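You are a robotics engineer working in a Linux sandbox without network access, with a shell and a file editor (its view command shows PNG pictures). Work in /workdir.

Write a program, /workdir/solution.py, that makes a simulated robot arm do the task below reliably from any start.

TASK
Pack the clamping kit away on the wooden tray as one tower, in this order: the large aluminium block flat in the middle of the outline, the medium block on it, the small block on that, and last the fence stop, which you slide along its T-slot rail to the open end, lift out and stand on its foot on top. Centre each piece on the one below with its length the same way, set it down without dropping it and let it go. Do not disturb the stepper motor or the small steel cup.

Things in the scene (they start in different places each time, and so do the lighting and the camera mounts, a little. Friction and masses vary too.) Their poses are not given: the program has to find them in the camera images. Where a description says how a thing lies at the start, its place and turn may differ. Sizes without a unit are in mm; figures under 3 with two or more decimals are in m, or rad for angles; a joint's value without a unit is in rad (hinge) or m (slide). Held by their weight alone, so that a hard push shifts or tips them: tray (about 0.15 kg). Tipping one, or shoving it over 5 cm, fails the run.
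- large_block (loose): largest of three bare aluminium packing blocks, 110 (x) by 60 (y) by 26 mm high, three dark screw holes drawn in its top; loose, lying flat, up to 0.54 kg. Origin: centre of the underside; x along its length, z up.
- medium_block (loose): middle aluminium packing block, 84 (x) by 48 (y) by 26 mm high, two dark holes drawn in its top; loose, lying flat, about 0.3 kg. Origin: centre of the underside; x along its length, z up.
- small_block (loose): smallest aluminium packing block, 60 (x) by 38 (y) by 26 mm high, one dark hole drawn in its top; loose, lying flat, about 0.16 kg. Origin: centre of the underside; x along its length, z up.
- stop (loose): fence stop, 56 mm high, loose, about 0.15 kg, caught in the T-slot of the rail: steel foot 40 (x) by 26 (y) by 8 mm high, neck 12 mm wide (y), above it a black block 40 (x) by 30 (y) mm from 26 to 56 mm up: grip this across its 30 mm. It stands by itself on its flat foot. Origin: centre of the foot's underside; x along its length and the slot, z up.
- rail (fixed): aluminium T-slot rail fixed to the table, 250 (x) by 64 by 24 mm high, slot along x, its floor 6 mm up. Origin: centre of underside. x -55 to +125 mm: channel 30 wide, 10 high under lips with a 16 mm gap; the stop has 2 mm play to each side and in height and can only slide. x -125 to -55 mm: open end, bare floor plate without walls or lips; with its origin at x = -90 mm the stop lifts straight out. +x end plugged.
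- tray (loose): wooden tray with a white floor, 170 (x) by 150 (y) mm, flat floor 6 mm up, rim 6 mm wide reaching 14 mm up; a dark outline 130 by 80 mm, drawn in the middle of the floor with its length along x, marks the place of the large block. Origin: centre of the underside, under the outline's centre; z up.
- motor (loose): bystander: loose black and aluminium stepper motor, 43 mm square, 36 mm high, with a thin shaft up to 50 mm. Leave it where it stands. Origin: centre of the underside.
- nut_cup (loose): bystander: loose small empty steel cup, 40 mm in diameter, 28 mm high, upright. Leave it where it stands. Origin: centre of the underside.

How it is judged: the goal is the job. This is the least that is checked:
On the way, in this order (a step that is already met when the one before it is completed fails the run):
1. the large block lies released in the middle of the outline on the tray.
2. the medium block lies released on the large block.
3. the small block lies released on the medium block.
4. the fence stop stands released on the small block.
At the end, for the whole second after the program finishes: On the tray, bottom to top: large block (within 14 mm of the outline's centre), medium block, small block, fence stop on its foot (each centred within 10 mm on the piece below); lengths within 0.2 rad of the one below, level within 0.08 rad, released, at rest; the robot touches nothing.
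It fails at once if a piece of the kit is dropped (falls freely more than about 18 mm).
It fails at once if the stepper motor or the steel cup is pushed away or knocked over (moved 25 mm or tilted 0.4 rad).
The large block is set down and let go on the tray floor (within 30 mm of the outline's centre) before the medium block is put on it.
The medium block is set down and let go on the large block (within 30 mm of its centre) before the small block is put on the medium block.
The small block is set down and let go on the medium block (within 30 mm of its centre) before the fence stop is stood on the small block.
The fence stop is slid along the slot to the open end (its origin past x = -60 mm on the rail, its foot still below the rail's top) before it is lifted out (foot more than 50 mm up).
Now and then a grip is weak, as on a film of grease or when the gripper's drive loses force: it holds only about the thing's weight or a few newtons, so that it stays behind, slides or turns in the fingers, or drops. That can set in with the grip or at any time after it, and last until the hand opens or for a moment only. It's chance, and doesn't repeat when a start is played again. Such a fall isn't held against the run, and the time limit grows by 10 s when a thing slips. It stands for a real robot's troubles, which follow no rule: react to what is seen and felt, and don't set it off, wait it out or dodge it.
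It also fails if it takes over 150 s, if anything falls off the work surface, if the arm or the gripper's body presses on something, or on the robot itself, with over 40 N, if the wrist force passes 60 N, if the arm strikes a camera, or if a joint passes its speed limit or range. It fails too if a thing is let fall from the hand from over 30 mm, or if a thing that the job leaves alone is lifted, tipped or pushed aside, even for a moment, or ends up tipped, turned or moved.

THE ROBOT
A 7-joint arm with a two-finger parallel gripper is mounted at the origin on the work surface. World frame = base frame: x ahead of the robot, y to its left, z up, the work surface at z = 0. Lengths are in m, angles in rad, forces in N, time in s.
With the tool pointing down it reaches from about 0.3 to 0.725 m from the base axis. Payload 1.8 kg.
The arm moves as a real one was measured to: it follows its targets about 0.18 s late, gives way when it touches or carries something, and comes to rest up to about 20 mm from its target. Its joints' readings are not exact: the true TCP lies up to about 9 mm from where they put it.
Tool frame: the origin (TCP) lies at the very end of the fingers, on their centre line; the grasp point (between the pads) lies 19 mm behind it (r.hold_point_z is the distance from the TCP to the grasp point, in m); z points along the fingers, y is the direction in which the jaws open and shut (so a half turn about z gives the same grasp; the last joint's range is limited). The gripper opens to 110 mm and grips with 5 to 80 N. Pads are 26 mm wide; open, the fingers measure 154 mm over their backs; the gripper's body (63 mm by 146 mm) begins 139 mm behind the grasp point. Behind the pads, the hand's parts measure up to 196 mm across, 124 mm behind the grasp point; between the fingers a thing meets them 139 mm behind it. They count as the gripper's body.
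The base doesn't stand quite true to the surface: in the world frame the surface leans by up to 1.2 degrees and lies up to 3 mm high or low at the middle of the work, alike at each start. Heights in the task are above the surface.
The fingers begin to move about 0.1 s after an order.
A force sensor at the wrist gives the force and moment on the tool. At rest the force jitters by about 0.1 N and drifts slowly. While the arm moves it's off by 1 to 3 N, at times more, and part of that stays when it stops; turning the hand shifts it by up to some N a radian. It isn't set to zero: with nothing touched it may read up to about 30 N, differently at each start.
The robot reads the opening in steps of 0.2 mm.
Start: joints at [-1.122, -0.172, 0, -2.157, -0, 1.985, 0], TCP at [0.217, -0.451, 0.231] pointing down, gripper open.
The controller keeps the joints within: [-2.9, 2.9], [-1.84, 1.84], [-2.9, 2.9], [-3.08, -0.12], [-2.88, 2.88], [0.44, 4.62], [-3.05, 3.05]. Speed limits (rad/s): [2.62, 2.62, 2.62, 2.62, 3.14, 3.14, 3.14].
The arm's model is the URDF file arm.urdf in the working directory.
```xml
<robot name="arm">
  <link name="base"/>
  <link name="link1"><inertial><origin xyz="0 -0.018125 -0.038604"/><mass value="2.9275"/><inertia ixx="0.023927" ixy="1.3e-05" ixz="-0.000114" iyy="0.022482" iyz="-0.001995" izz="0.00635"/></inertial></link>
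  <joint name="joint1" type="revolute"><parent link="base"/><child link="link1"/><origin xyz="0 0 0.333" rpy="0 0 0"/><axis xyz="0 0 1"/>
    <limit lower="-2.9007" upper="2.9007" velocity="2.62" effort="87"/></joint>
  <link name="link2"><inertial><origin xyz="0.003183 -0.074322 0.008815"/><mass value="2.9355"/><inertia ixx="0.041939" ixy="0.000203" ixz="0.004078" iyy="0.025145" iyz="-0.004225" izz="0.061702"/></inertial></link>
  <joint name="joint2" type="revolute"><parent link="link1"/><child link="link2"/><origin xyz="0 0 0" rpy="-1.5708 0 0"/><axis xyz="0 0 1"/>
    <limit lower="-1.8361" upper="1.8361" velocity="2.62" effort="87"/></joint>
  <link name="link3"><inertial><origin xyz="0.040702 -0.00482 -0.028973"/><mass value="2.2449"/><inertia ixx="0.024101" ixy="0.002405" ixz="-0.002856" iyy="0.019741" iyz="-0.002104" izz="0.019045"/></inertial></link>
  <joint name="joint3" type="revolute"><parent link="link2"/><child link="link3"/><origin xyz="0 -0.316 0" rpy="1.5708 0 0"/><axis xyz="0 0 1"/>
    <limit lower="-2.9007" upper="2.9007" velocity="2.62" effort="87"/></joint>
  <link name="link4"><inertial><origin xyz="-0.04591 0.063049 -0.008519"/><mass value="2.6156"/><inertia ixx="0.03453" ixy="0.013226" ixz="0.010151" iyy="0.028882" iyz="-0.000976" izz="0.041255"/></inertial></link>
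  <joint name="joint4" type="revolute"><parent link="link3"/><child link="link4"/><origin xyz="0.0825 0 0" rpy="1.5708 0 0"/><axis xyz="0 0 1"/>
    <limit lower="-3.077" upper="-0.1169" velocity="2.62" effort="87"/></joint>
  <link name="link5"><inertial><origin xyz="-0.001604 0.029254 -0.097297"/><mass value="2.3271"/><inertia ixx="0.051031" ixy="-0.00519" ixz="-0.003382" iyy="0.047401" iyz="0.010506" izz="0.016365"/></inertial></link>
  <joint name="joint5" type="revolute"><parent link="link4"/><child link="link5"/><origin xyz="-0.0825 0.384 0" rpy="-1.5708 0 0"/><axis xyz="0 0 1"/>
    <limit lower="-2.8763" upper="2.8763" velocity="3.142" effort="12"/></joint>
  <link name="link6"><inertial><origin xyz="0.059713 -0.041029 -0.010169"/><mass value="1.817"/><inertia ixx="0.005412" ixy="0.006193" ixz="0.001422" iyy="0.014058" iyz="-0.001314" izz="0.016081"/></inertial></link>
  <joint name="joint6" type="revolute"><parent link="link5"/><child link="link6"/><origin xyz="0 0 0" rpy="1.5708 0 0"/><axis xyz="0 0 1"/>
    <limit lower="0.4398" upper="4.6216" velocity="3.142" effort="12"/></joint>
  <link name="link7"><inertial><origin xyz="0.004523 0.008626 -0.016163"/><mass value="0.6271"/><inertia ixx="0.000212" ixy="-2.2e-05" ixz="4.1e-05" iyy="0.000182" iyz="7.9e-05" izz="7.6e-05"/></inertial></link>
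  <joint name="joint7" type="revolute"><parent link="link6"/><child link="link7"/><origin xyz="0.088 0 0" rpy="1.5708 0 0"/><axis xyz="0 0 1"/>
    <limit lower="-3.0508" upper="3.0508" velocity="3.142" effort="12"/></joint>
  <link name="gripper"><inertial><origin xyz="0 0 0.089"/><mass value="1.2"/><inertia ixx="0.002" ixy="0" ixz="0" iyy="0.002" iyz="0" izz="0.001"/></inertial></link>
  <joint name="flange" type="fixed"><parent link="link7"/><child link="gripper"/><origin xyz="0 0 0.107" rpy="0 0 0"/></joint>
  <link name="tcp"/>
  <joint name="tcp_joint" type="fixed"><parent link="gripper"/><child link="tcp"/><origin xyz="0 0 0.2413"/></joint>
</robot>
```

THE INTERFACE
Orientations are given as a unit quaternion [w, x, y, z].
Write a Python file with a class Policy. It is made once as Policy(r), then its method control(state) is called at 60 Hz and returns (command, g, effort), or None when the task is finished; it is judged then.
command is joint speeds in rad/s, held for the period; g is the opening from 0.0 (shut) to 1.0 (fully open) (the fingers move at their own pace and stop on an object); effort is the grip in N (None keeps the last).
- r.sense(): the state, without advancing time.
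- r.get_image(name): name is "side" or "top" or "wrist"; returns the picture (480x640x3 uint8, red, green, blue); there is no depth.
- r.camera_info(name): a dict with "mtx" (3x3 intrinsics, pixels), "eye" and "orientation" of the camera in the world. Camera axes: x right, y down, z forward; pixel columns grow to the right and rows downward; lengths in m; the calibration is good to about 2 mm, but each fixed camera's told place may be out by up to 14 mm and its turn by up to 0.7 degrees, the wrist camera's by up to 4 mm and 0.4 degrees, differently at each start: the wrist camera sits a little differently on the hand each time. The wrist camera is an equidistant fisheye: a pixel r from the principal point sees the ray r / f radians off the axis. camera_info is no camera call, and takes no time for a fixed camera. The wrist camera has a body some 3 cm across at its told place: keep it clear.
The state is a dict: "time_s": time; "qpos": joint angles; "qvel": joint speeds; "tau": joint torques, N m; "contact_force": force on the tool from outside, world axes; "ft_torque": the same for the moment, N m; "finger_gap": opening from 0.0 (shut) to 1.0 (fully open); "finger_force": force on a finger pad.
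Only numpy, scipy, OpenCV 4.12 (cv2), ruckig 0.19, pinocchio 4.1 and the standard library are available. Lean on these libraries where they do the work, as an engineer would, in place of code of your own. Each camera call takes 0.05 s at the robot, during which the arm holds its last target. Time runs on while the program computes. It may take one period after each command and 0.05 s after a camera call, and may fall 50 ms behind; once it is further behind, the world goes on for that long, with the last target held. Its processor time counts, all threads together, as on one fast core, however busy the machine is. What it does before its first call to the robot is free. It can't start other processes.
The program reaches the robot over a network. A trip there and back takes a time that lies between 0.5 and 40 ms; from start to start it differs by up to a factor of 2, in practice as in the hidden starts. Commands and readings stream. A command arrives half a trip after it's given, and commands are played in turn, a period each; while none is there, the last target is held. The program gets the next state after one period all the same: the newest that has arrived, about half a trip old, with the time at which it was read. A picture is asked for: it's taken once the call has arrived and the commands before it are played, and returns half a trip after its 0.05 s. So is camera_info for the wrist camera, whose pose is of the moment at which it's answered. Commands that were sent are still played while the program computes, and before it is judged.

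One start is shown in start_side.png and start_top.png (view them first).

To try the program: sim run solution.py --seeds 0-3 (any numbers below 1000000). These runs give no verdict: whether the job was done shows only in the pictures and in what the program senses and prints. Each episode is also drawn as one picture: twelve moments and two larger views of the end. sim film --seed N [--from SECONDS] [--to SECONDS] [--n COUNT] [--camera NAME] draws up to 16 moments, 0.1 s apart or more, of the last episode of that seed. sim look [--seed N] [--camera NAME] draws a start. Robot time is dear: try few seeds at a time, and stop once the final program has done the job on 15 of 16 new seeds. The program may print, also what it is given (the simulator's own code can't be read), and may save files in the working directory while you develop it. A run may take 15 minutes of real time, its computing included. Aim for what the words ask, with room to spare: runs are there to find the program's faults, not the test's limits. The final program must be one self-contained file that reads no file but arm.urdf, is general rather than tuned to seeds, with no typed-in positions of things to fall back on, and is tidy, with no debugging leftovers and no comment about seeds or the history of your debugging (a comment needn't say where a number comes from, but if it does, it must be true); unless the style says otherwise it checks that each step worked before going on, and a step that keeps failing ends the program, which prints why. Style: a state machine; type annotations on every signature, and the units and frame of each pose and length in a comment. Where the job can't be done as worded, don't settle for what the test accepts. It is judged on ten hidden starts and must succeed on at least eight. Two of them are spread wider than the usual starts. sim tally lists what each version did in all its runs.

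View /workdir/start_side.png

View /workdir/start_top.png

```bash
cd /workdir; ls -la; sim --help; sim run --help; sim look --help; sim film --help; nproc; python3 --version
```

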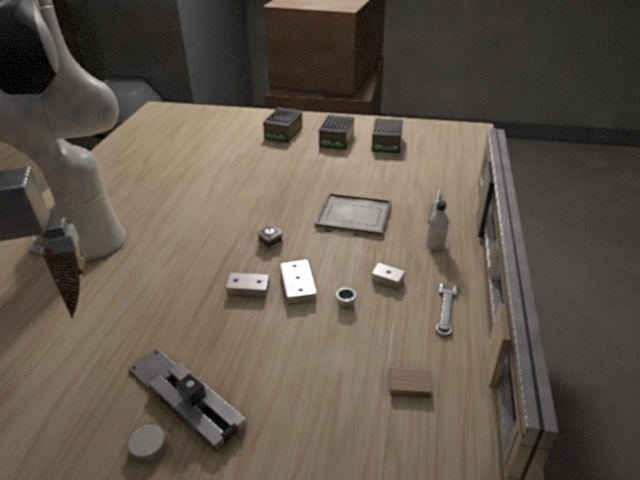

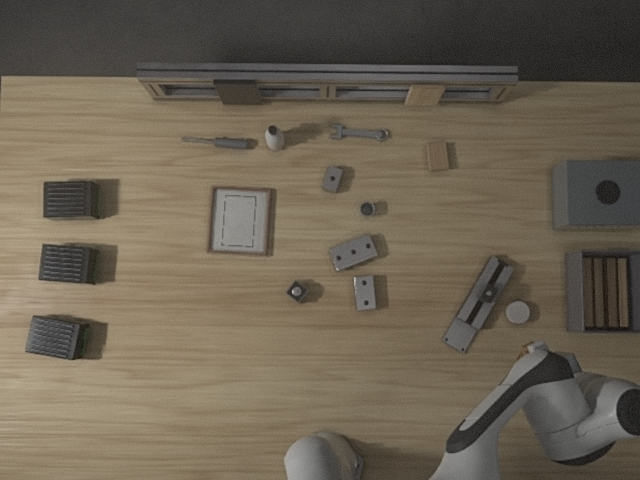

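```text
total 816
drwxr-xr-x  3 agent agent   4096 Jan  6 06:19 .
drwxr-xr-x 23 root  root    4096 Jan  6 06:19 ..
-rw-r--r--  1 agent agent   3548 Jan  1  1970 arm.urdf
drwxr-xr-x  2 agent agent   4096 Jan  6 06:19 pics
-rw-r--r--  1 agent agent 407392 Jan  1  1970 start_side.png
-rw-r--r--  1 agent agent 408546 Jan  1  1970 start_top.png
usage: sim [-h] {run,look,film,tally} ...

positional arguments:
  {run,look,film,tally}

options:
  -h, --help            show this help message and exit
usage: sim run [-h] [--seeds SEEDS] [--film] program

positional arguments:
  program

options:
  -h, --help     show this help message and exit
  --seeds SEEDS
  --film
usage: sim look [-h] [--seed SEED] [--camera CAMERA]

options:
  -h, --help       show this help message and exit
  --seed SEED
  --camera CAMERA
usage: sim film [-h] [--seed SEED] [--from START] [--to STOP] [--n N]
                [--camera CAMERA]

options:
  -h, --help       show this help message and exit
  --seed SEED
  --from START
  --to STOP
  --n N
  --camera CAMERA
4
Python 3.13.15
```

```bash
cd /workdir; for s in 0 1 2 3 4 5; do sim look --seed $s --camera top; done; sim look --seed 0 --camera wrist; sim look --seed 1; ls pics; sim tally; python3 -c "import matplotlib" ; pip list 2>/dev/null
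```

```text
picture: /workdir/pics/look_1.png
picture: /workdir/pics/look_2.png
picture: /workdir/pics/look_3.png
picture: /workdir/pics/look_4.png
picture: /workdir/pics/look_5.png
picture: /workdir/pics/look_6.png
picture: /workdir/pics/look_7.png
picture: /workdir/pics/look_8.png
look_1.png
look_2.png
look_3.png
look_4.png
look_5.png
look_6.png
look_7.png
look_8.png
no runs yet
Traceback (most recent call last):
  File "<string>", line 1, in <module>
    import matplotlib
ModuleNotFoundError: No module named 'matplotlib'
```

```bash
cd /workdir; python3 -c "
import cv2,numpy as np
im=[cv2.imread(f'pics/look_{i}.png') for i in range(1,9)]
print([i.shape for i in im])
cv2.imwrite('/tmp/a.png',np.vstack([np.hstack(im[0:2]),np.hstack(im[2:4]),np.hstack(im[4:6])]))
"
```

View /tmp/a.png

View /workdir/pics/look_7.png

```text
[(480, 640, 3), (480, 640, 3), (480, 640, 3), (480, 640, 3), (480, 640, 3), (480, 640, 3), (480, 640, 3), (480, 640, 3)]
```

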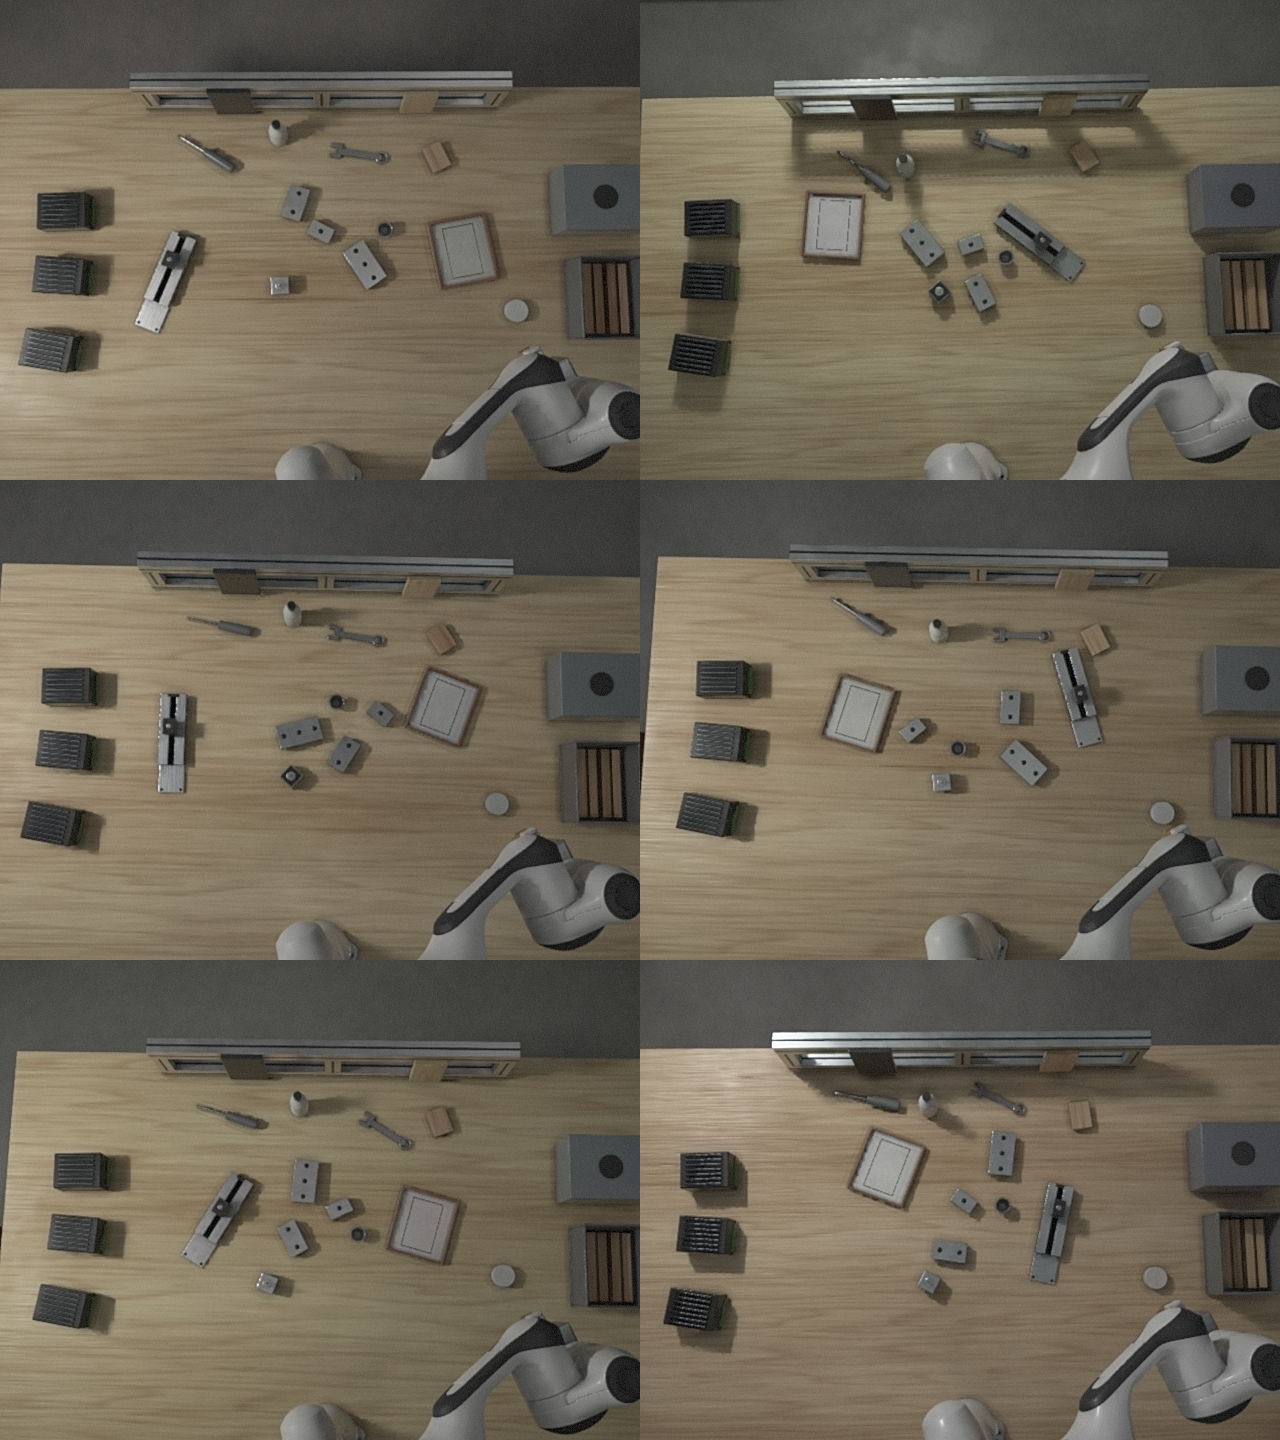

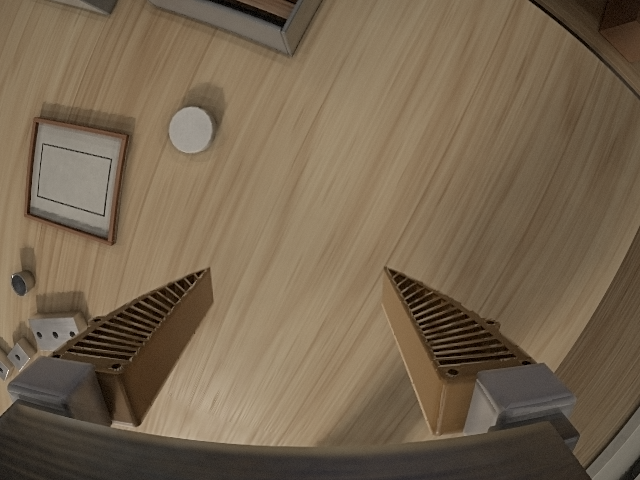

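```bash
mkdir -p /workdir/dev/data; cd /workdir; cat > dev/probe.py <<'E'
import numpy as np, pinocchio as pin, pickle, time, cv2
from scipy.spatial.transform import Rotation as Ro
DT=1/60
class Policy:
    def __init__(s,r):
        s.r=r; s.m=pin.buildModelFromUrdf('arm.urdf'); s.d=s.m.createData(); s.f=s.m.getFrameId('tcp')
        s.log=[]; s.shots=[]; s.g=1.0; s.gen=s.run(); s.qt=None
    def fk(s,q):
        pin.framesForwardKinematics(s.m,s.d,q); return s.d.oMf[s.f].homogeneous.copy()
    def ik(s,p,yaw,q,tilt=0):
        R=Ro.from_euler('z',yaw).as_matrix()@np.diag([1,-1,-1.])@Ro.from_euler('y',tilt).as_matrix(); q=q.copy()
        for i in range(100):
            T=s.fk(q); e=np.r_[p-T[:3,3],pin.log3(R@T[:3,:3].T)]
            J=pin.computeFrameJacobian(s.m,s.d,q,s.f,pin.LOCAL_WORLD_ALIGNED)
            J=np.vstack([J,np.eye(7)[2]]); e=np.r_[e,-q[2]]
            dq=np.linalg.solve(J.T@J+1e-5*np.eye(7),J.T@e); q+=dq*min(1,0.3/np.abs(dq).max())
            if np.abs(dq).max()<1e-6:break
        return q
    def mv(s,p,yaw,T,wait=1.0):
        q0=s.qt.copy(); q1=s.ik(np.array(p),yaw,q0); n=int(T*60)
        for i in range(1,n+1):
            u=i/n; q=q0+(q1-q0)*(10*u**3-15*u**4+6*u**5); v=(q-s.qt)/DT; s.qt=q; yield v
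        yield from s.wait(wait)
    def wait(s,t):
        for i in range(int(t*60)): yield np.zeros(7)
    def shot(s,n):
        t0=s.r.sense()['time_s']
        im=s.r.get_image(n); t1=s.r.sense()['time_s']; ci=s.r.camera_info(n); st=s.r.sense()
        s.shots.append((n,im,ci,st)); print(n,t0,t1,st['time_s'],np.round(ci['eye'],4),np.round(s.fk(np.array(st['qpos']))[:3,3],4))
    def run(s):
        print(s.r.hold_point_z,s.st,[a for a in dir(s.r) if a[0]!='_'])
        for n in('top','side','wrist'): s.shot(n); print(s.r.camera_info(n))
        yield from s.mv([.45,-.3,.15],0,2); s.shot('wrist')
        yield from s.mv([.45,0,.15],0,1.6); s.shot('wrist'); s.shot('top'); s.shot('side')
        for g in(.7,.4,0):
            s.g=g; yield from s.wait(.8); s.shot('wrist')
        s.g=1
        yield from s.mv([.5,0,.08],1.2,1.5); s.shot('wrist')
        yield from s.mv([.5,0,.08],-1.2,2); s.shot('wrist')
        yield from s.mv([.45,.38,.12],0.6,2.2); s.shot('wrist'); s.shot('top'); s.shot('side')
        for k in range(1,4): yield from s.mv([.45+.003*k,.38,.12],0.6,.3,.6)
        for k in range(1,4): yield from s.mv([.459,.38+.003*k,.12],0.6,.3,.6)
        for k in range(1,4): yield from s.mv([.459,.389,.12-.003*k],0.6,.3,.6)
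        s.shot('wrist')
        yield from s.mv([.35,.1,.05],0.,2); s.shot('wrist')
        s.g=.5
        q0=s.qt.copy(); f0=np.array(s.st['contact_force']); z=.05
        while z>-.04 and s.st['contact_force'][2]-f0[2]<15:
            z-=.02*DT; q=s.ik(np.array([.35,.1,z]),0,s.qt); v=(q-s.qt)/DT; s.qt=q; yield v
        yield from s.wait(.6); s.shot('wrist');s.shot('side')
        yield from s.mv([.35,.1,.05],0.,1)
        pickle.dump((s.log,s.shots),open('dev/data/probe.pkl','wb'))
    def control(s,st):
        s.st=st
        if s.qt is None: s.qt=np.array(st['qpos'])
        s.log.append((dict(st),s.qt.copy(),s.g))
        try: v=next(s.gen)
        except StopIteration: return None
        return v,s.g,40.
E
sim run dev/probe.py --seeds 0
```

```text
seed 0: ran (36.05 s, 0.18 s of it while the program computed)
  peaks (forces smoothed over 0.04 s; joint_speed as a share of its limit): {'wrist_N': 18.76, 'joint_speed': 0.68}
  printed:
    0.0189 {'time_s': 0.0, 'qpos': array([-1.12201190e+00, -1.70348124e-01,  2.28669540e-05, -2.15768001e+00,
           -1.26379593e-07,  1.98512898e+00,  2.25482592e-05]), 'qvel': array([-0.00255692, -0.00158971, -0.0020957 , -0.00032001,  0.00147288,
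            0.00382477,  0.00075627]), 'tau': array([ -0.21031511, -27.36096094,  -0.40760573,  25.32396166,
             0.72986495,   2.67163162,   0.07382792]), 'contact_force': array([  6.85397995,  13.21121906, -22.13120693]), 'ft_torque': array([ 0.39666946, -0.02236247,  0.10724621]), 'finger_force': 0.0, 'finger_gap': 1.0004524886877828} ['PlanningError', 'camera_info', 'get_image', 'hold_point_z', 'sense']
    top 0.0 0.05 0.05 [ 0.3487 -0.0137  1.5861] [ 0.2167 -0.4501  0.23  ]
    {'mtx': array([[628.98933011,   0.        , 328.84462741],
           [  0.        , 628.98933011, 254.84464191],
           [  0.        ,   0.        ,   1.        ]]), 'eye': array([ 0.34868598, -0.01370293,  1.58607935]), 'orientation': array([ 0.04244005, -0.70120272,  0.71040987, -0.04279497])}
    side 0.05 0.1 0.1 [ 0.7403 -0.9014  0.7192] [ 0.2167 -0.45    0.23  ]
    {'mtx': array([[529.31633088,   0.        , 311.0589275 ],
           [  0.        , 529.31633088, 244.42123409],
           [  0.        ,   0.        ,   1.        ]]), 'eye': array([ 0.74033558, -0.90144117,  0.71923159]), 'orientation': array([-0.4466371 ,  0.88662309,  0.10973635, -0.04871074])}
    wrist 0.1 0.15 0.15 [ 0.2389 -0.5321  0.4509] [ 0.2167 -0.4501  0.23  ]
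    {'mtx': array([[371.64829954,   0.        , 319.3650384 ],
           [  0.        , 371.64829954, 241.66857937],
           [  0.        ,   0.        ,   1.        ]]), 'eye': array([ 0.23890621, -0.53208297,  0.4508817 ]), 'orientation': array([-0.02807323, -0.22022498,  0.96713667,  0.12393351])}
    wrist 3.1583 3.2083 3.2083 [ 0.5303 -0.3137  0.3688] [ 0.4454 -0.2954  0.1487]
    wrist 5.8083 5.8583 5.8583 [ 0.5381 -0.0145  0.3664] [ 0.4504 -0.      0.1471]
    top 5.8583 5.9083 5.9083 [ 0.3487 -0.0137  1.5861] [ 0.4504 -0.      0.1471]
    side 5.9083 5.9583 5.9583 [ 0.7403 -0.9014  0.7192] [ 0.4504 -0.      0.1471]
    wrist 6.7583 6.8083 6.8167 [ 0.5381 -0.0145  0.3664] [ 0.4504 -0.      0.1471]
    wrist 7.6167 7.6667 7.6667 [ 0.5381 -0.0145  0.3664] [ 0.4504 -0.      0.1471]
    wrist 8.4667 8.5167 8.5167 [ 0.5381 -0.0145  0.3664] [ 0.4504 -0.      0.1471]
    wrist 11.0167 11.0667 11.0667 [0.5421 0.0714 0.2992] [4.94e-01 3.00e-04 7.87e-02]
    wrist 14.0667 14.1167 14.125 [ 0.5128 -0.0826  0.2995] [4.94e-01 3.00e-04 7.87e-02]
    wrist 17.325 17.375 17.375 [0.5252 0.4111 0.3398] [0.45   0.3809 0.1175]
    top 17.375 17.425 17.425 [ 0.3487 -0.0137  1.5861] [0.45   0.3809 0.1175]
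    side 17.425 17.475 17.475 [ 0.7403 -0.9014  0.7192] [0.45   0.3809 0.1175]
    wrist 25.575 25.6917 25.6917 [0.5358 0.4184 0.3307] [0.4586 0.3857 0.1094]
    wrist 28.6917 28.7417 28.75 [0.4368 0.0874 0.266 ] [0.3489 0.1011 0.0467]
    wrist 32.5333 32.5833 32.5833 [0.4334 0.0863 0.2233] [0.3486 0.1007 0.0029]
    side 32.5833 32.6333 32.6333 [ 0.7403 -0.9014  0.7192] [0.3486 0.1008 0.0029]
seed 0 drawn, picture: /workdir/pics/film_1_0.png
1 run
```

```bash
cd /workdir; cat > dev/an.py <<'E'
import pickle,numpy as np,cv2,pinocchio as pin
from scipy.spatial.transform import Rotation as Ro
np.set_printoptions(precision=4,suppress=True,linewidth=180)
log,shots=pickle.load(open('dev/data/probe.pkl','rb'))
m=pin.buildModelFromUrdf('arm.urdf');d=m.createData();f=m.getFrameId('tcp')
def fk(q):
    pin.framesForwardKinematics(m,d,np.array(q));return d.oMf[f].homogeneous.copy()
W=[]
for n,im,ci,st in shots:
    if n=='wrist':
        T=np.eye(4);T[:3,:3]=Ro.from_quat(ci['orientation'],scalar_first=True).as_matrix();T[:3,3]=ci['eye']
        X=np.linalg.inv(fk(st['qpos']))@T
        print(X[:3,3],Ro.from_matrix(X[:3,:3]).as_euler('xyz',degrees=True),st['finger_gap'],st['finger_force']);W.append(im[...,::-1])
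print(X)
cv2.imwrite('/tmp/a.png',np.vstack([np.hstack([W[i],W[j]]) for i,j in((2,5),(6,7),(8,11))]))
for st,qt,g in log[::15]:
    a=fk(st['qpos']);b=fk(qt)
    print('%.2f'%st['time_s'],b[:3,3],((a-b)[:3,3]*1e3).round(1),((st['qpos']-qt)*1e3).round(1),st['contact_force'].round(1),'%.2f'%st['finger_gap'])
E
python3 dev/an.py
```

View /tmp/a.png

```text
[ 0.083   0.0156 -0.2211] [-14.4758  -0.0162  90.0604] 1.0004524886877828 0.0
[ 0.083   0.0156 -0.2211] [-14.476   -0.0155  90.0585] 1.0004524886877828 0.0
[ 0.083   0.0156 -0.2211] [-14.4759  -0.0161  90.0585] 1.0004524886877828 0.0
[ 0.083   0.0156 -0.2211] [-14.478   -0.0158  90.0607] 0.7003167420814479 0.0
[ 0.083   0.0156 -0.2211] [-14.4757  -0.0165  90.0622] 0.40018099547511315 0.0
[ 0.083   0.0156 -0.2211] [-14.4741  -0.0159  90.0592] 0.004479638009049773 0.0
[ 0.083   0.0156 -0.2211] [-14.4757  -0.015   90.0599] 1.0004524886877828 0.0
[ 0.083   0.0156 -0.2211] [-14.4748  -0.0175  90.0585] 1.0004524886877828 0.0
[ 0.083   0.0156 -0.2211] [-14.4785  -0.0154  90.058 ] 1.0004524886877828 0.0
[ 0.083   0.0156 -0.2211] [-14.4744  -0.0171  90.0592] 1.0004524886877828 0.0
[ 0.0831  0.0156 -0.2211] [-14.4735  -0.0165  90.0588] 1.0004524886877828 0.0
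[ 0.083   0.0156 -0.2211] [-14.4744  -0.0168  90.0607] 0.5002262443438914 8.884875216826913
[[-0.0011 -0.9683 -0.2499  0.083 ]
 [ 1.     -0.001  -0.0005  0.0156]
 [ 0.0003 -0.2499  0.9683 -0.2211]
 [ 0.      0.      0.      1.    ]]
0.00 [ 0.2167 -0.45    0.23  ] [0. 0. 0.] [0. 0. 0. 0. 0. 0. 0.] [  6.9  13.2 -22.1] 1.00
0.41 [ 0.2209 -0.4489  0.2288] [-4.2 -1.2  1.2] [-8.6 -3.1  0.  -0.1  0.  -2.9  9.4] [  6.7  13.  -22.1] 1.00
0.66 [ 0.2437 -0.4417  0.2221] [-20.9  -5.1   6.5] [-41.6 -17.1  -0.   -0.9  -0.  -19.2  50.8] [  5.6  13.3 -21.7] 1.00
0.91 [ 0.2875 -0.4241  0.2088] [-37.4 -10.6  12.3] [-73.6 -33.    0.   -2.3   0.  -39.3  92.2] [  5.4  12.1 -23.3] 1.00
1.16 [ 0.3426 -0.3939  0.191 ] [-43.7 -19.5  14.8] [-90.7 -39.7   0.9  -4.2   0.  -43.8 120.4] [  6.5  13.3 -22.1] 1.00
1.41 [ 0.3939 -0.356   0.1728] [-39.  -23.7  13.4] [-86.5 -37.5   2.3  -6.1   0.  -40.4 124.8] [  5.1  14.6 -23.3] 1.00
1.66 [ 0.4299 -0.3223  0.1586] [-27.1 -18.4   9.1] [-62.1 -28.6   3.3  -7.5   0.  -31.2 103.7] [  6.4  13.  -21.3] 1.00
1.91 [ 0.447  -0.3035  0.1513] [-14.   -6.2   3.3] [-27.8 -16.3   3.4  -8.2  -0.  -19.4  65.8] [  6.2  12.6 -22.2] 1.00
2.16 [ 0.45 -0.3   0.15] [-5.5  3.8 -0.9] [ -3.2  -7.1   3.4  -8.4   0.  -10.9  31. ] [  4.8  13.2 -22.8] 1.00
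2.41 [ 0.45 -0.3   0.15] [-4.6  4.6 -1.3] [-1.1 -6.1  3.4 -8.4  0.  -9.6 18.9] [  4.8  12.6 -22.5] 1.00
2.66 [ 0.45 -0.3   0.15] [-4.6  4.6 -1.3] [-1.1 -6.1  3.4 -8.4  0.  -9.6 17.4] [  4.8  12.6 -22.4] 1.00
2.91 [ 0.45 -0.3   0.15] [-4.6  4.6 -1.3] [-1.1 -6.2  3.4 -8.4  0.  -9.6 17.2] [  4.9  12.4 -22.4] 1.00
3.16 [ 0.45 -0.3   0.15] [-4.6  4.6 -1.3] [-1.1 -6.2  3.4 -8.4  0.  -9.6 17.2] [  4.8  12.6 -22.6] 1.00
3.46 [ 0.453  -0.2907  0.1503] [-7.6 -4.7 -1.6] [-18.5   1.7   3.4   0.5   0.  -10.6  -0.3] [  4.8  12.5 -22.3] 1.00
3.71 [ 0.465  -0.2433  0.1517] [-12.3 -40.6  -3. ] [-81.6  41.6   3.4  45.4   0.  -15.8 -78.9] [  4.2  10.1 -21.9] 1.00
3.96 [ 0.4744 -0.1616  0.1528] [ -2.  -67.   -6.3] [-125.8   93.7    3.4   98.5    0.   -24.8 -129.9] [  4.7  12.6 -23.1] 1.00
4.21 [ 0.4691 -0.0766  0.1523] [ 13.4 -61.4  -4.7] [-121.2  105.4    4.6  111.2    0.   -30.1 -129.1] [  7.4  12.  -21.1] 1.00
4.46 [ 0.4563 -0.0197  0.1508] [ 16.  -35.1  -2.6] [-78.4  82.    6.4  86.    0.  -28.8 -87.1] [  6.4  14.6 -23.5] 1.00
4.71 [ 0.4502 -0.0006  0.15  ] [ 6.2 -8.5 -2.7] [-24.3  44.9   6.4  44.4   0.  -23.2 -32. ] [  4.3  12.7 -21.7] 1.00
4.96 [ 0.45 -0.    0.15] [ 0.3 -0.  -2.9] [ -5.7  25.1   6.3  22.6   0.  -18.9 -10.7] [  4.7  12.4 -22.3] 1.00
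5.21 [ 0.45 -0.    0.15] [ 0.3 -0.  -2.9] [ -5.7  24.3   6.3  21.5   0.  -17.6 -10.2] [  4.8  12.4 -22.4] 1.00
5.46 [ 0.45 -0.    0.15] [ 0.4 -0.  -2.9] [ -5.7  24.3   6.3  21.5   0.  -17.5 -10.1] [  4.8  12.3 -22.3] 1.00
5.71 [ 0.45 -0.    0.15] [ 0.4 -0.  -2.9] [ -5.7  24.3   6.4  21.5   0.  -17.5 -10.1] [  4.9  12.4 -22.3] 1.00
6.11 [ 0.45 -0.    0.15] [ 0.4 -0.  -2.9] [ -5.7  24.3   6.4  21.5  -0.  -17.5 -10.1] [  4.9  12.4 -22.3] 0.92
6.36 [ 0.45 -0.    0.15] [ 0.4 -0.  -2.9] [ -5.7  24.3   6.4  21.5   0.  -17.5 -10.1] [  4.9  12.5 -22.4] 0.70
6.61 [ 0.45 -0.    0.15] [ 0.4 -0.  -2.9] [ -5.7  24.4   6.4  21.5   0.  -17.5 -10.1] [  4.9  12.5 -22.4] 0.70
6.92 [ 0.45 -0.    0.15] [ 0.4 -0.  -2.9] [ -5.7  24.4   6.3  21.5   0.  -17.5 -10.1] [  4.8  12.5 -22.3] 0.70
7.17 [ 0.45 -0.    0.15] [ 0.4 -0.  -2.9] [ -5.7  24.3   6.4  21.5   0.  -17.5 -10.1] [  4.9  12.5 -22.3] 0.40
7.42 [ 0.45 -0.    0.15] [ 0.4 -0.  -2.9] [ -5.7  24.3   6.4  21.5   0.  -17.5 -10.1] [  4.8  12.5 -22.4] 0.40
7.72 [ 0.45 -0.    0.15] [ 0.4 -0.  -2.9] [ -5.7  24.3   6.3  21.5  -0.  -17.5 -10.1] [  5.   12.5 -22.3] 0.40
7.97 [ 0.45 -0.    0.15] [ 0.4 -0.  -2.9] [ -5.7  24.4   6.3  21.5  -0.  -17.5 -10.1] [  4.9  12.5 -22.4] 0.02
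8.22 [ 0.45 -0.    0.15] [ 0.4 -0.  -2.9] [ -5.7  24.3   6.4  21.5  -0.  -17.5 -10.1] [  4.9  12.5 -22.3] 0.00
8.47 [ 0.45 -0.    0.15] [ 0.4 -0.  -2.9] [ -5.7  24.3   6.4  21.5  -0.  -17.5 -10.1] [  4.9  12.5 -22.3] 0.00
8.77 [ 0.452  -0.      0.1478] [-1.5 -0.  -0.7] [ -5.7  15.2   6.4  18.4  -0.  -23.2  32.5] [  5.2  12.5 -22.4] 0.42
9.02 [ 0.4615 -0.      0.1366] [-9.1 -0.   9.5] [ -5.7 -28.6   6.4   0.1   0.  -42.  176.9] [  4.2  12.1 -21.4] 0.99
9.27 [ 0.4766 -0.      0.117 ] [-16.3   0.   18.4] [ -5.7 -72.1   6.3 -25.2  -0.  -51.  282.2] [  5.6  11.7 -21.8] 1.00
9.52 [ 0.4906 -0.      0.096 ] [-18.8   0.1  16.2] [ -5.7 -76.8   6.3 -40.7   0.  -40.2 282. ] [  3.4  12.  -22.8] 1.00
9.77 [ 0.4985 -0.      0.0827] [-13.8   0.2   8.5] [ -5.7 -46.8   6.3 -29.8   0.  -24.4 177.7] [  4.7  11.6 -22.3] 1.00
10.02 [ 0.5  -0.    0.08] [-8.4  0.3 -0.6] [ -5.7 -12.6   6.4 -14.5   0.   -9.6  54.6] [  4.4  11.4 -23.5] 1.00
10.27 [ 0.5  -0.    0.08] [-6.6  0.4 -1.7] [-5.7 -5.4  6.4 -9.   0.  -8.1 20.2] [  4.6  10.4 -22.3] 1.00
10.52 [ 0.5  -0.    0.08] [-6.   0.4 -1.3] [-5.7 -5.4  6.4 -8.   0.  -8.1 16.6] [  4.8  10.6 -22.1] 1.00
10.77 [ 0.5  -0.    0.08] [-6.   0.3 -1.3] [-5.7 -5.4  6.4 -8.1  0.  -8.1 16.3] [  4.8  10.6 -22. ] 1.00
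11.02 [ 0.5  -0.    0.08] [-6.   0.3 -1.3] [-5.7 -5.4  6.4 -8.1  0.  -8.1 16.2] [  4.9  10.6 -22.1] 1.00
11.32 [ 0.5  -0.    0.08] [-6.   0.4 -1.3] [ -5.7  -5.4   6.4  -8.    0.   -8.1 -22.3] [  4.8  10.5 -22.1] 1.00
11.57 [ 0.5  -0.    0.08] [-6.   0.3 -1.3] [  -5.7   -5.4    6.3   -8.     0.    -8.1 -172.6] [  4.3  10.9 -22.3] 1.00
11.82 [ 0.5  -0.    0.08] [-6.   0.3 -1.3] [  -5.7   -5.4    6.3   -8.     0.    -8.1 -328. ] [  3.5  10.2 -21.6] 1.00
12.07 [ 0.5  -0.    0.08] [-6.   0.3 -1.3] [  -5.7   -5.4    6.3   -8.     0.    -8.1 -425.7] [  4.9  11.8 -22.7] 1.00
12.32 [ 0.5  -0.    0.08] [-6.   0.3 -1.3] [  -5.7   -5.4    6.4   -8.    -0.    -8.1 -436.1] [  5.4  13.2 -22.6] 1.00
12.57 [ 0.5  -0.    0.08] [-6.   0.3 -1.3] [  -5.7   -5.4    6.4   -8.     0.    -8.1 -332.8] [  5.5  15.7 -22. ] 1.00
12.82 [ 0.5  -0.    0.08] [-6.   0.3 -1.3] [  -5.7   -5.4    6.4   -8.     0.    -8.1 -176. ] [  5.8  12.9 -22.5] 1.00
13.07 [ 0.5  -0.    0.08] [-6.   0.4 -1.3] [ -5.7  -5.4   6.4  -8.    0.   -8.1 -46.7] [  7.2  13.6 -22.1] 1.00
13.32 [ 0.5  -0.    0.08] [-6.   0.3 -1.3] [ -5.7  -5.4   6.4  -8.    0.   -8.1 -13.8] [  6.8  12.9 -22.3] 1.00
13.57 [ 0.5  -0.    0.08] [-6.   0.3 -1.3] [ -5.7  -5.4   6.3  -8.   -0.   -8.1 -10.3] [  6.4  13.2 -22.2] 1.00
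13.82 [ 0.5  -0.    0.08] [-6.   0.3 -1.3] [ -5.7  -5.4   6.3  -8.    0.   -8.  -10. ] [  6.6  13.1 -22.2] 1.00
14.07 [ 0.5  -0.    0.08] [-6.   0.3 -1.3] [-5.7 -5.4  6.3 -8.   0.  -8.1 -9.9] [  6.5  13.2 -22.2] 1.00
14.38 [0.5012 0.0043 0.0805] [-7.2 -4.  -1.8] [-14.3  -7.6   6.3 -12.4   0.   -5.9   3.6] [  6.5  13.2 -22.1] 1.00
14.62 [0.5069 0.0288 0.0834] [-11.  -22.2  -3.5] [-49.9 -19.3   6.4 -33.2   0.    6.3  67.1] [  6.4  11.9 -22.5] 1.00
14.88 [0.5147 0.0805 0.0892] [ -9.7 -42.3  -5.4] [-86.  -33.1   6.3 -59.8   0.   31.1 132.6] [  6.4  10.8 -24. ] 1.00
15.12 [0.516  0.1547 0.0971] [ -1.2 -57.   -7.4] [-110.1  -40.9    6.3  -80.     0.    55.8  182.1] [  5.3  13.2 -22.3] 1.00
15.38 [0.5045 0.237  0.1055] [  8.7 -60.2  -7.5] [-114.   -43.2    6.4  -84.4    0.    59.7  200.8] [  7.3  11.  -21.2] 1.00
15.62 [0.4829 0.3092 0.1128] [ 15.2 -49.8  -6.5] [-96.  -39.2   6.3 -76.7   0.   56.7 183.1] [  8.2  13.  -21.7] 1.00
15.88 [0.462  0.3572 0.1177] [ 13.  -30.4  -5. ] [-62.1 -29.9   6.4 -60.1   0.   49.  134.7] [  5.8  12.7 -23. ] 1.00
16.12 [0.4513 0.3776 0.1198] [  4.9 -10.3  -3.3] [-25.5 -18.9   6.4 -40.2   0.   39.4  73.2] [  4.8  12.4 -22.6] 1.00
16.38 [0.45 0.38 0.12] [-0.1  0.6 -2.4] [ -5.8 -11.1   6.4 -26.6   0.   32.9  28.7] [  3.8  11.4 -22.2] 1.00
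16.62 [0.45 0.38 0.12] [ 0.   0.9 -2.5] [ -5.4  -9.4   6.3 -24.5   0.   31.9  17.6] [  4.7  11.6 -22.5] 1.00
16.88 [0.45 0.38 0.12] [ 0.   0.9 -2.5] [ -5.5  -9.4   6.3 -24.5   0.   31.9  16.3] [  4.7  11.7 -22.4] 1.00
17.12 [0.45 0.38 0.12] [ 0.   0.9 -2.5] [ -5.5  -9.5   6.3 -24.5   0.   31.8  16.2] [  4.7  11.6 -22.3] 1.00
17.52 [0.4501 0.38   0.12  ] [-0.1  0.9 -2.5] [ -5.3  -9.7   6.3 -24.8   0.   31.9  16.3] [  4.6  11.5 -22.4] 1.00
17.77 [0.453 0.38  0.12 ] [-2.6  1.2 -2.4] [ -2.2 -14.8   6.3 -31.6   0.   33.6  19. ] [  4.3  11.7 -22.6] 1.00
18.02 [0.453 0.38  0.12 ] [-1.1  2.  -2.4] [ -2.2 -10.5   5.6 -25.6   0.   32.2  17.9] [  4.6  11.6 -22.3] 1.00
18.27 [0.453 0.38  0.12 ] [-0.9  2.1 -2.6] [ -2.2  -9.5   5.6 -24.7   0.   32.   17.7] [  4.6  11.6 -22.2] 1.00
18.52 [0.4545 0.38   0.12  ] [-2.4  2.  -2.5] [ -0.6 -12.7   5.6 -29.2  -0.   33.2  19.3] [  4.7  11.5 -22.1] 1.00
18.77 [0.456 0.38  0.12 ] [-2.3  2.1 -2.2] [  1.1 -13.    3.9 -28.7  -0.   32.8  19. ] [  4.6  11.6 -22. ] 1.00
19.02 [0.456 0.38  0.12 ] [-1.1  2.3 -2.5] [  1.1  -9.8   2.9 -25.    0.   32.1  18.1] [  4.6  11.3 -22.4] 1.00
19.27 [0.456 0.38  0.12 ] [-1.1  2.2 -2.6] [  1.   -9.5   2.9 -24.8   0.   32.   18.1] [  4.6  11.4 -22.3] 1.00
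19.52 [0.4589 0.38   0.12  ] [-3.8  2.3 -2.4] [  4.2 -15.4   2.8 -32.7   0.   34.1  20.9] [  4.6  11.3 -22.4] 1.00
19.77 [0.459 0.38  0.12 ] [-1.7  2.4 -2.3] [  3.2 -11.3   1.6 -26.5   0.   32.4  18.7] [  4.7  11.6 -22. ] 1.00
20.02 [0.459 0.38  0.12 ] [-1.2  2.4 -2.6] [  2.8  -9.6   1.5 -24.9   0.   32.1  18.3] [  4.5  11.7 -22.1] 1.00
20.27 [0.459  0.3806 0.12  ] [-1.2  1.8 -2.5] [  2.  -10.7   1.5 -26.4  -0.   32.5  17.5] [  4.6  11.6 -22.1] 1.00
20.52 [0.459 0.383 0.12 ] [-0.7 -0.1 -2.3] [ -1.  -13.4   1.5 -29.6   0.   33.   14.5] [  4.6  11.3 -22.1] 1.00
20.77 [0.459 0.383 0.12 ] [ 0.2  0.6 -2.4] [ -1.  -10.2   1.5 -25.4   0.   32.1  14.5] [  4.6  11.6 -22.2] 1.00
21.02 [0.459 0.383 0.12 ] [ 0.2  0.6 -2.5] [ -1.   -9.7   1.5 -25.    0.   32.   14.5] [  4.6  11.7 -22.2] 1.00
21.27 [0.459  0.3854 0.12  ] [ 0.2 -1.7 -2.5] [ -4.  -13.9   1.5 -30.8   0.   33.6  11.4] [  4.7  11.7 -22.1] 1.00
21.52 [0.459 0.386 0.12 ] [ 1.3 -1.5 -2.2] [ -4.9 -11.8   1.5 -27.3   0.   32.4  10.6] [  4.4  12.  -22.3] 1.00
21.77 [0.459 0.386 0.12 ] [ 1.7 -1.2 -2.5] [ -4.9  -9.9   1.5 -25.2   0.   32.   10.6] [  4.7  11.9 -22.5] 1.00
22.02 [0.459  0.3861 0.12  ] [ 1.7 -1.2 -2.5] [ -5.  -10.    1.5 -25.3   0.   32.   10.5] [  4.7  11.9 -22.4] 1.00
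22.27 [0.459 0.389 0.12 ] [ 1.8 -3.6 -2.3] [ -8.1 -14.4   1.5 -31.1   0.   33.4   6.8] [  4.5  11.7 -22.3] 1.00
22.52 [0.459 0.389 0.12 ] [ 1.8 -1.5 -2.4] [ -5.5 -10.7   1.5 -25.9   0.   32.1   6.8] [  4.7  11.9 -22.3] 1.00
22.77 [0.459 0.389 0.12 ] [ 1.8 -1.4 -2.5] [ -5.3  -9.8   1.5 -25.2   0.   32.    6.8] [  4.7  11.6 -22.4] 1.00
23.02 [0.459  0.389  0.1185] [ 1.9 -1.4 -1. ] [ -5.3 -11.7   1.5 -23.5  -0.   28.5   6.8] [  4.7  11.7 -22.3] 1.00
23.27 [0.459 0.389 0.117] [ 1.4 -1.7 -1. ] [ -5.3 -10.9   1.5 -22.    0.   25.1   6.8] [  4.3  11.7 -22.3] 1.00
23.52 [0.459 0.389 0.117] [ 1.  -2.  -2.4] [ -5.3  -8.6   1.5 -22.    0.   25.1   6.8] [  4.6  11.8 -22.2] 1.00
23.77 [0.459 0.389 0.117] [ 1.1 -2.1 -2.4] [ -5.3  -8.6   1.5 -22.    0.   25.1   6.8] [  4.6  11.7 -22.1] 1.00
24.02 [0.459  0.389  0.1141] [ 1.  -2.1  0.3] [ -5.3 -12.    1.5 -19.   -0.   18.6   6.8] [  4.5  11.9 -22.1] 1.00
24.27 [0.459 0.389 0.114] [ 0.5 -2.5 -1.5] [ -5.3  -8.8   1.5 -18.9   0.   18.4   6.8] [  5.   11.5 -22. ] 1.00
24.52 [0.459 0.389 0.114] [ 0.3 -2.6 -2. ] [ -5.3  -8.    1.5 -18.9   0.   18.4   6.8] [  4.8  11.3 -21.9] 1.00
24.77 [0.459  0.389  0.1134] [ 0.3 -2.6 -1.4] [ -5.3  -8.8   1.5 -18.3   0.   17.    6.8] [  4.6  11.5 -21.9] 1.00
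25.02 [0.459 0.389 0.111] [ 0.1 -2.8  0.2] [ -5.3 -10.4   1.5 -15.9   0.   11.6   6.8] [  4.9  11.3 -22.3] 1.00
25.27 [0.459 0.389 0.111] [-0.4 -3.2 -1.6] [ -5.3  -7.5   1.5 -15.9  -0.   11.6   6.8] [  4.6  11.4 -22.2] 1.00
25.52 [0.459 0.389 0.111] [-0.4 -3.3 -1.6] [ -5.3  -7.4   1.5 -15.9   0.   11.6   6.8] [  4.7  11.6 -22.3] 1.00
25.89 [0.4591 0.3862 0.1108] [-0.5 -0.4 -1.4] [-1.7 -2.7  1.5 -8.6  0.   9.   5.3] [  4.6  11.7 -22.1] 1.00
26.14 [0.4588 0.3631 0.1089] [ 0.4 21.4  0.1] [ 26.2  36.    1.3  50.8  -0.  -12.4  -7. ] [  4.9  12.  -22.5] 1.00
26.39 [0.4537 0.3125 0.1035] [ 8.2 45.5 -1.8] [ 56.7 106.4  -0.4 145.4  -0.  -54.  -27.3] [  6.2  10.  -21.8] 1.00
26.64 [0.4367 0.2446 0.0928] [23.5 55.8  0.9] [ 71.4 148.   -3.4 201.    0.  -74.3 -42.6] [  4.4  14.5 -21.6] 1.00
26.89 [0.4073 0.1785 0.0776] [33.9 50.3  5.1] [ 70.9 154.2  -5.6 207.1   0.  -78.1 -48.7] [  5.   13.9 -23.1] 1.00
27.14 [0.3758 0.1305 0.0624] [31.2 34.1  4.9] [ 55.9 131.8  -6.2 167.2   0.  -64.7 -44.2] [  6.   10.8 -22.3] 1.00
27.39 [0.3554 0.1059 0.0526] [17.1 16.4  0.7] [ 32.8  88.6  -6.2 100.    0.  -41.9 -31.3] [  4.1  12.  -23.2] 1.00
27.64 [0.35 0.1  0.05] [ 2.5  3.7 -3.4] [ 12.5  44.1  -6.2  38.7   0.  -21.8 -17.4] [  3.9  12.5 -21.7] 1.00
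27.89 [0.35 0.1  0.05] [-1.5  1.  -3.5] [  8.3  26.5  -6.2  19.7  -0.  -16.2 -10.2] [  4.8  12.5 -22.2] 1.00
28.14 [0.35 0.1  0.05] [-1.1  1.1 -3.3] [  8.3  25.9  -6.2  19.7  -0.  -15.4  -9.1] [  4.8  12.7 -22.2] 1.00
28.39 [0.35 0.1  0.05] [-1.1  1.1 -3.3] [  8.3  25.9  -6.2  19.6   0.  -15.4  -9. ] [  4.7  12.6 -22.1] 1.00
28.64 [0.35 0.1  0.05] [-1.1  1.1 -3.3] [  8.3  25.8  -6.2  19.7   0.  -15.4  -8.9] [  4.7  12.6 -22.1] 1.00
28.95 [0.35  0.1   0.046] [-0.8  1.2  0.6] [  8.3  14.3  -6.2  21.8   0.  -27.9  -8.9] [  4.9  12.8 -21.9] 0.76
29.20 [0.35  0.1   0.041] [-1.3  1.   3.6] [  8.3  -0.4  -6.2  16.8   0.  -32.8  -8.9] [  4.9  12.  -22.1] 0.50
29.45 [0.35  0.1   0.036] [-2.2  0.8  5.6] [  8.3 -13.   -6.2  10.6   0.  -35.1  -8.9] [  4.9  12.6 -21.9] 0.50
29.70 [0.35  0.1   0.031] [-2.2  0.8  5.9] [  8.3 -15.4  -6.2   9.1   0.  -35.1  -8.9] [  5.4  12.6 -22.8] 0.50
29.95 [0.35  0.1   0.026] [-2.2  0.7  5.7] [  8.3 -14.9  -6.2   9.2   0.  -35.   -8.9] [  4.9  13.1 -22.4] 0.50
30.20 [0.35  0.1   0.021] [-2.1  0.7  5.7] [  8.3 -15.   -6.2   9.1   0.  -35.1  -8.9] [  5.   12.4 -21.9] 0.50
30.45 [0.35  0.1   0.016] [-2.   0.7  5.7] [  8.3 -15.5  -6.2   9.    0.  -35.3  -8.9] [  5.1  12.5 -22.3] 0.50
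30.70 [0.35  0.1   0.011] [-1.9  0.7  5.7] [  8.3 -15.9  -6.2   8.7  -0.  -35.5  -8.9] [  4.7  12.9 -21.9] 0.50
30.95 [0.35  0.1   0.006] [-1.8  0.7  5.7] [  8.3 -16.3  -6.2   8.6   0.  -35.6  -8.9] [  4.6  12.4 -21.2] 0.50
31.20 [0.35  0.1   0.001] [-1.8  0.7  5.7] [  8.3 -16.6  -6.2   8.4   0.  -35.8  -8.9] [  5.   12.7 -21.9] 0.50
31.45 [ 0.35   0.1   -0.004] [-1.6  0.7  7.3] [  8.3 -22.1  -6.2   8.6   0.  -41.1  -8.9] [  2.2  12.  -13.4] 0.50
31.70 [ 0.35   0.1   -0.009] [-1.5  0.7 12.2] [  8.3 -39.8  -6.2   8.6   0.  -58.2  -8.9] [  1.6  12.  -12.1] 0.50
31.95 [ 0.35    0.1    -0.0137] [-1.5  0.7 16.6] [  8.3 -56.5  -6.2   7.    0.  -71.6  -8.9] [-0.4 11.6 -6.4] 0.50
32.20 [ 0.35    0.1    -0.0137] [-1.4  0.8 16.5] [  8.3 -56.6  -6.2   6.4   0.  -70.4  -8.8] [-0.9 11.5 -4.3] 0.50
32.45 [ 0.35    0.1    -0.0137] [-1.4  0.8 16.5] [  8.3 -56.6  -6.2   6.4  -0.  -70.4  -8.8] [-0.9 11.4 -4.4] 0.50
32.80 [ 0.3502  0.1001 -0.0114] [-1.7  0.7 14.3] [  8.3 -49.2  -6.2   5.6   0.  -62.2  -8.8] [-0.9 11.5 -4.4] 0.50
33.05 [0.3516 0.1005 0.0082] [-2.7  0.4 -5. ] [ 8.3 14.4 -6.2 -1.8  0.   9.7 -8.8] [-1.3 11.4 -9.6] 0.50
33.30 [0.3512 0.1003 0.0365] [  0.2   1.2 -28.3] [ 8.3 93.5 -6.2 -8.2  0.  99.7 -8.8] [  5.5  13.2 -22.8] 0.50
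33.55 [0.35   0.1    0.0497] [  4.3   2.6 -18.3] [ 8.3 69.6 -6.2  3.9  0.  65.6 -8.8] [  4.9  12.  -21.5] 0.50
33.80 [0.35 0.1  0.05] [ 5.4  3.  -4.1] [ 8.3 22.6 -6.2  4.6  0.  27.8 -8.8] [  5.6  12.3 -21.3] 0.50
34.05 [0.35 0.1  0.05] [ 5.2  2.9 -3.6] [ 8.3 20.8 -6.2  4.6  0.  25.6 -8.8] [  4.9  12.5 -22.1] 0.50
34.30 [0.35 0.1  0.05] [ 5.2  2.9 -3.6] [ 8.3 20.8 -6.2  4.6 -0.  25.5 -8.8] [  4.9  12.4 -22.1] 0.50
34.55 [0.35 0.1  0.05] [ 5.2  2.9 -3.6] [ 8.3 20.8 -6.2  4.6  0.  25.5 -8.8] [  4.9  12.5 -22.1] 0.50
```

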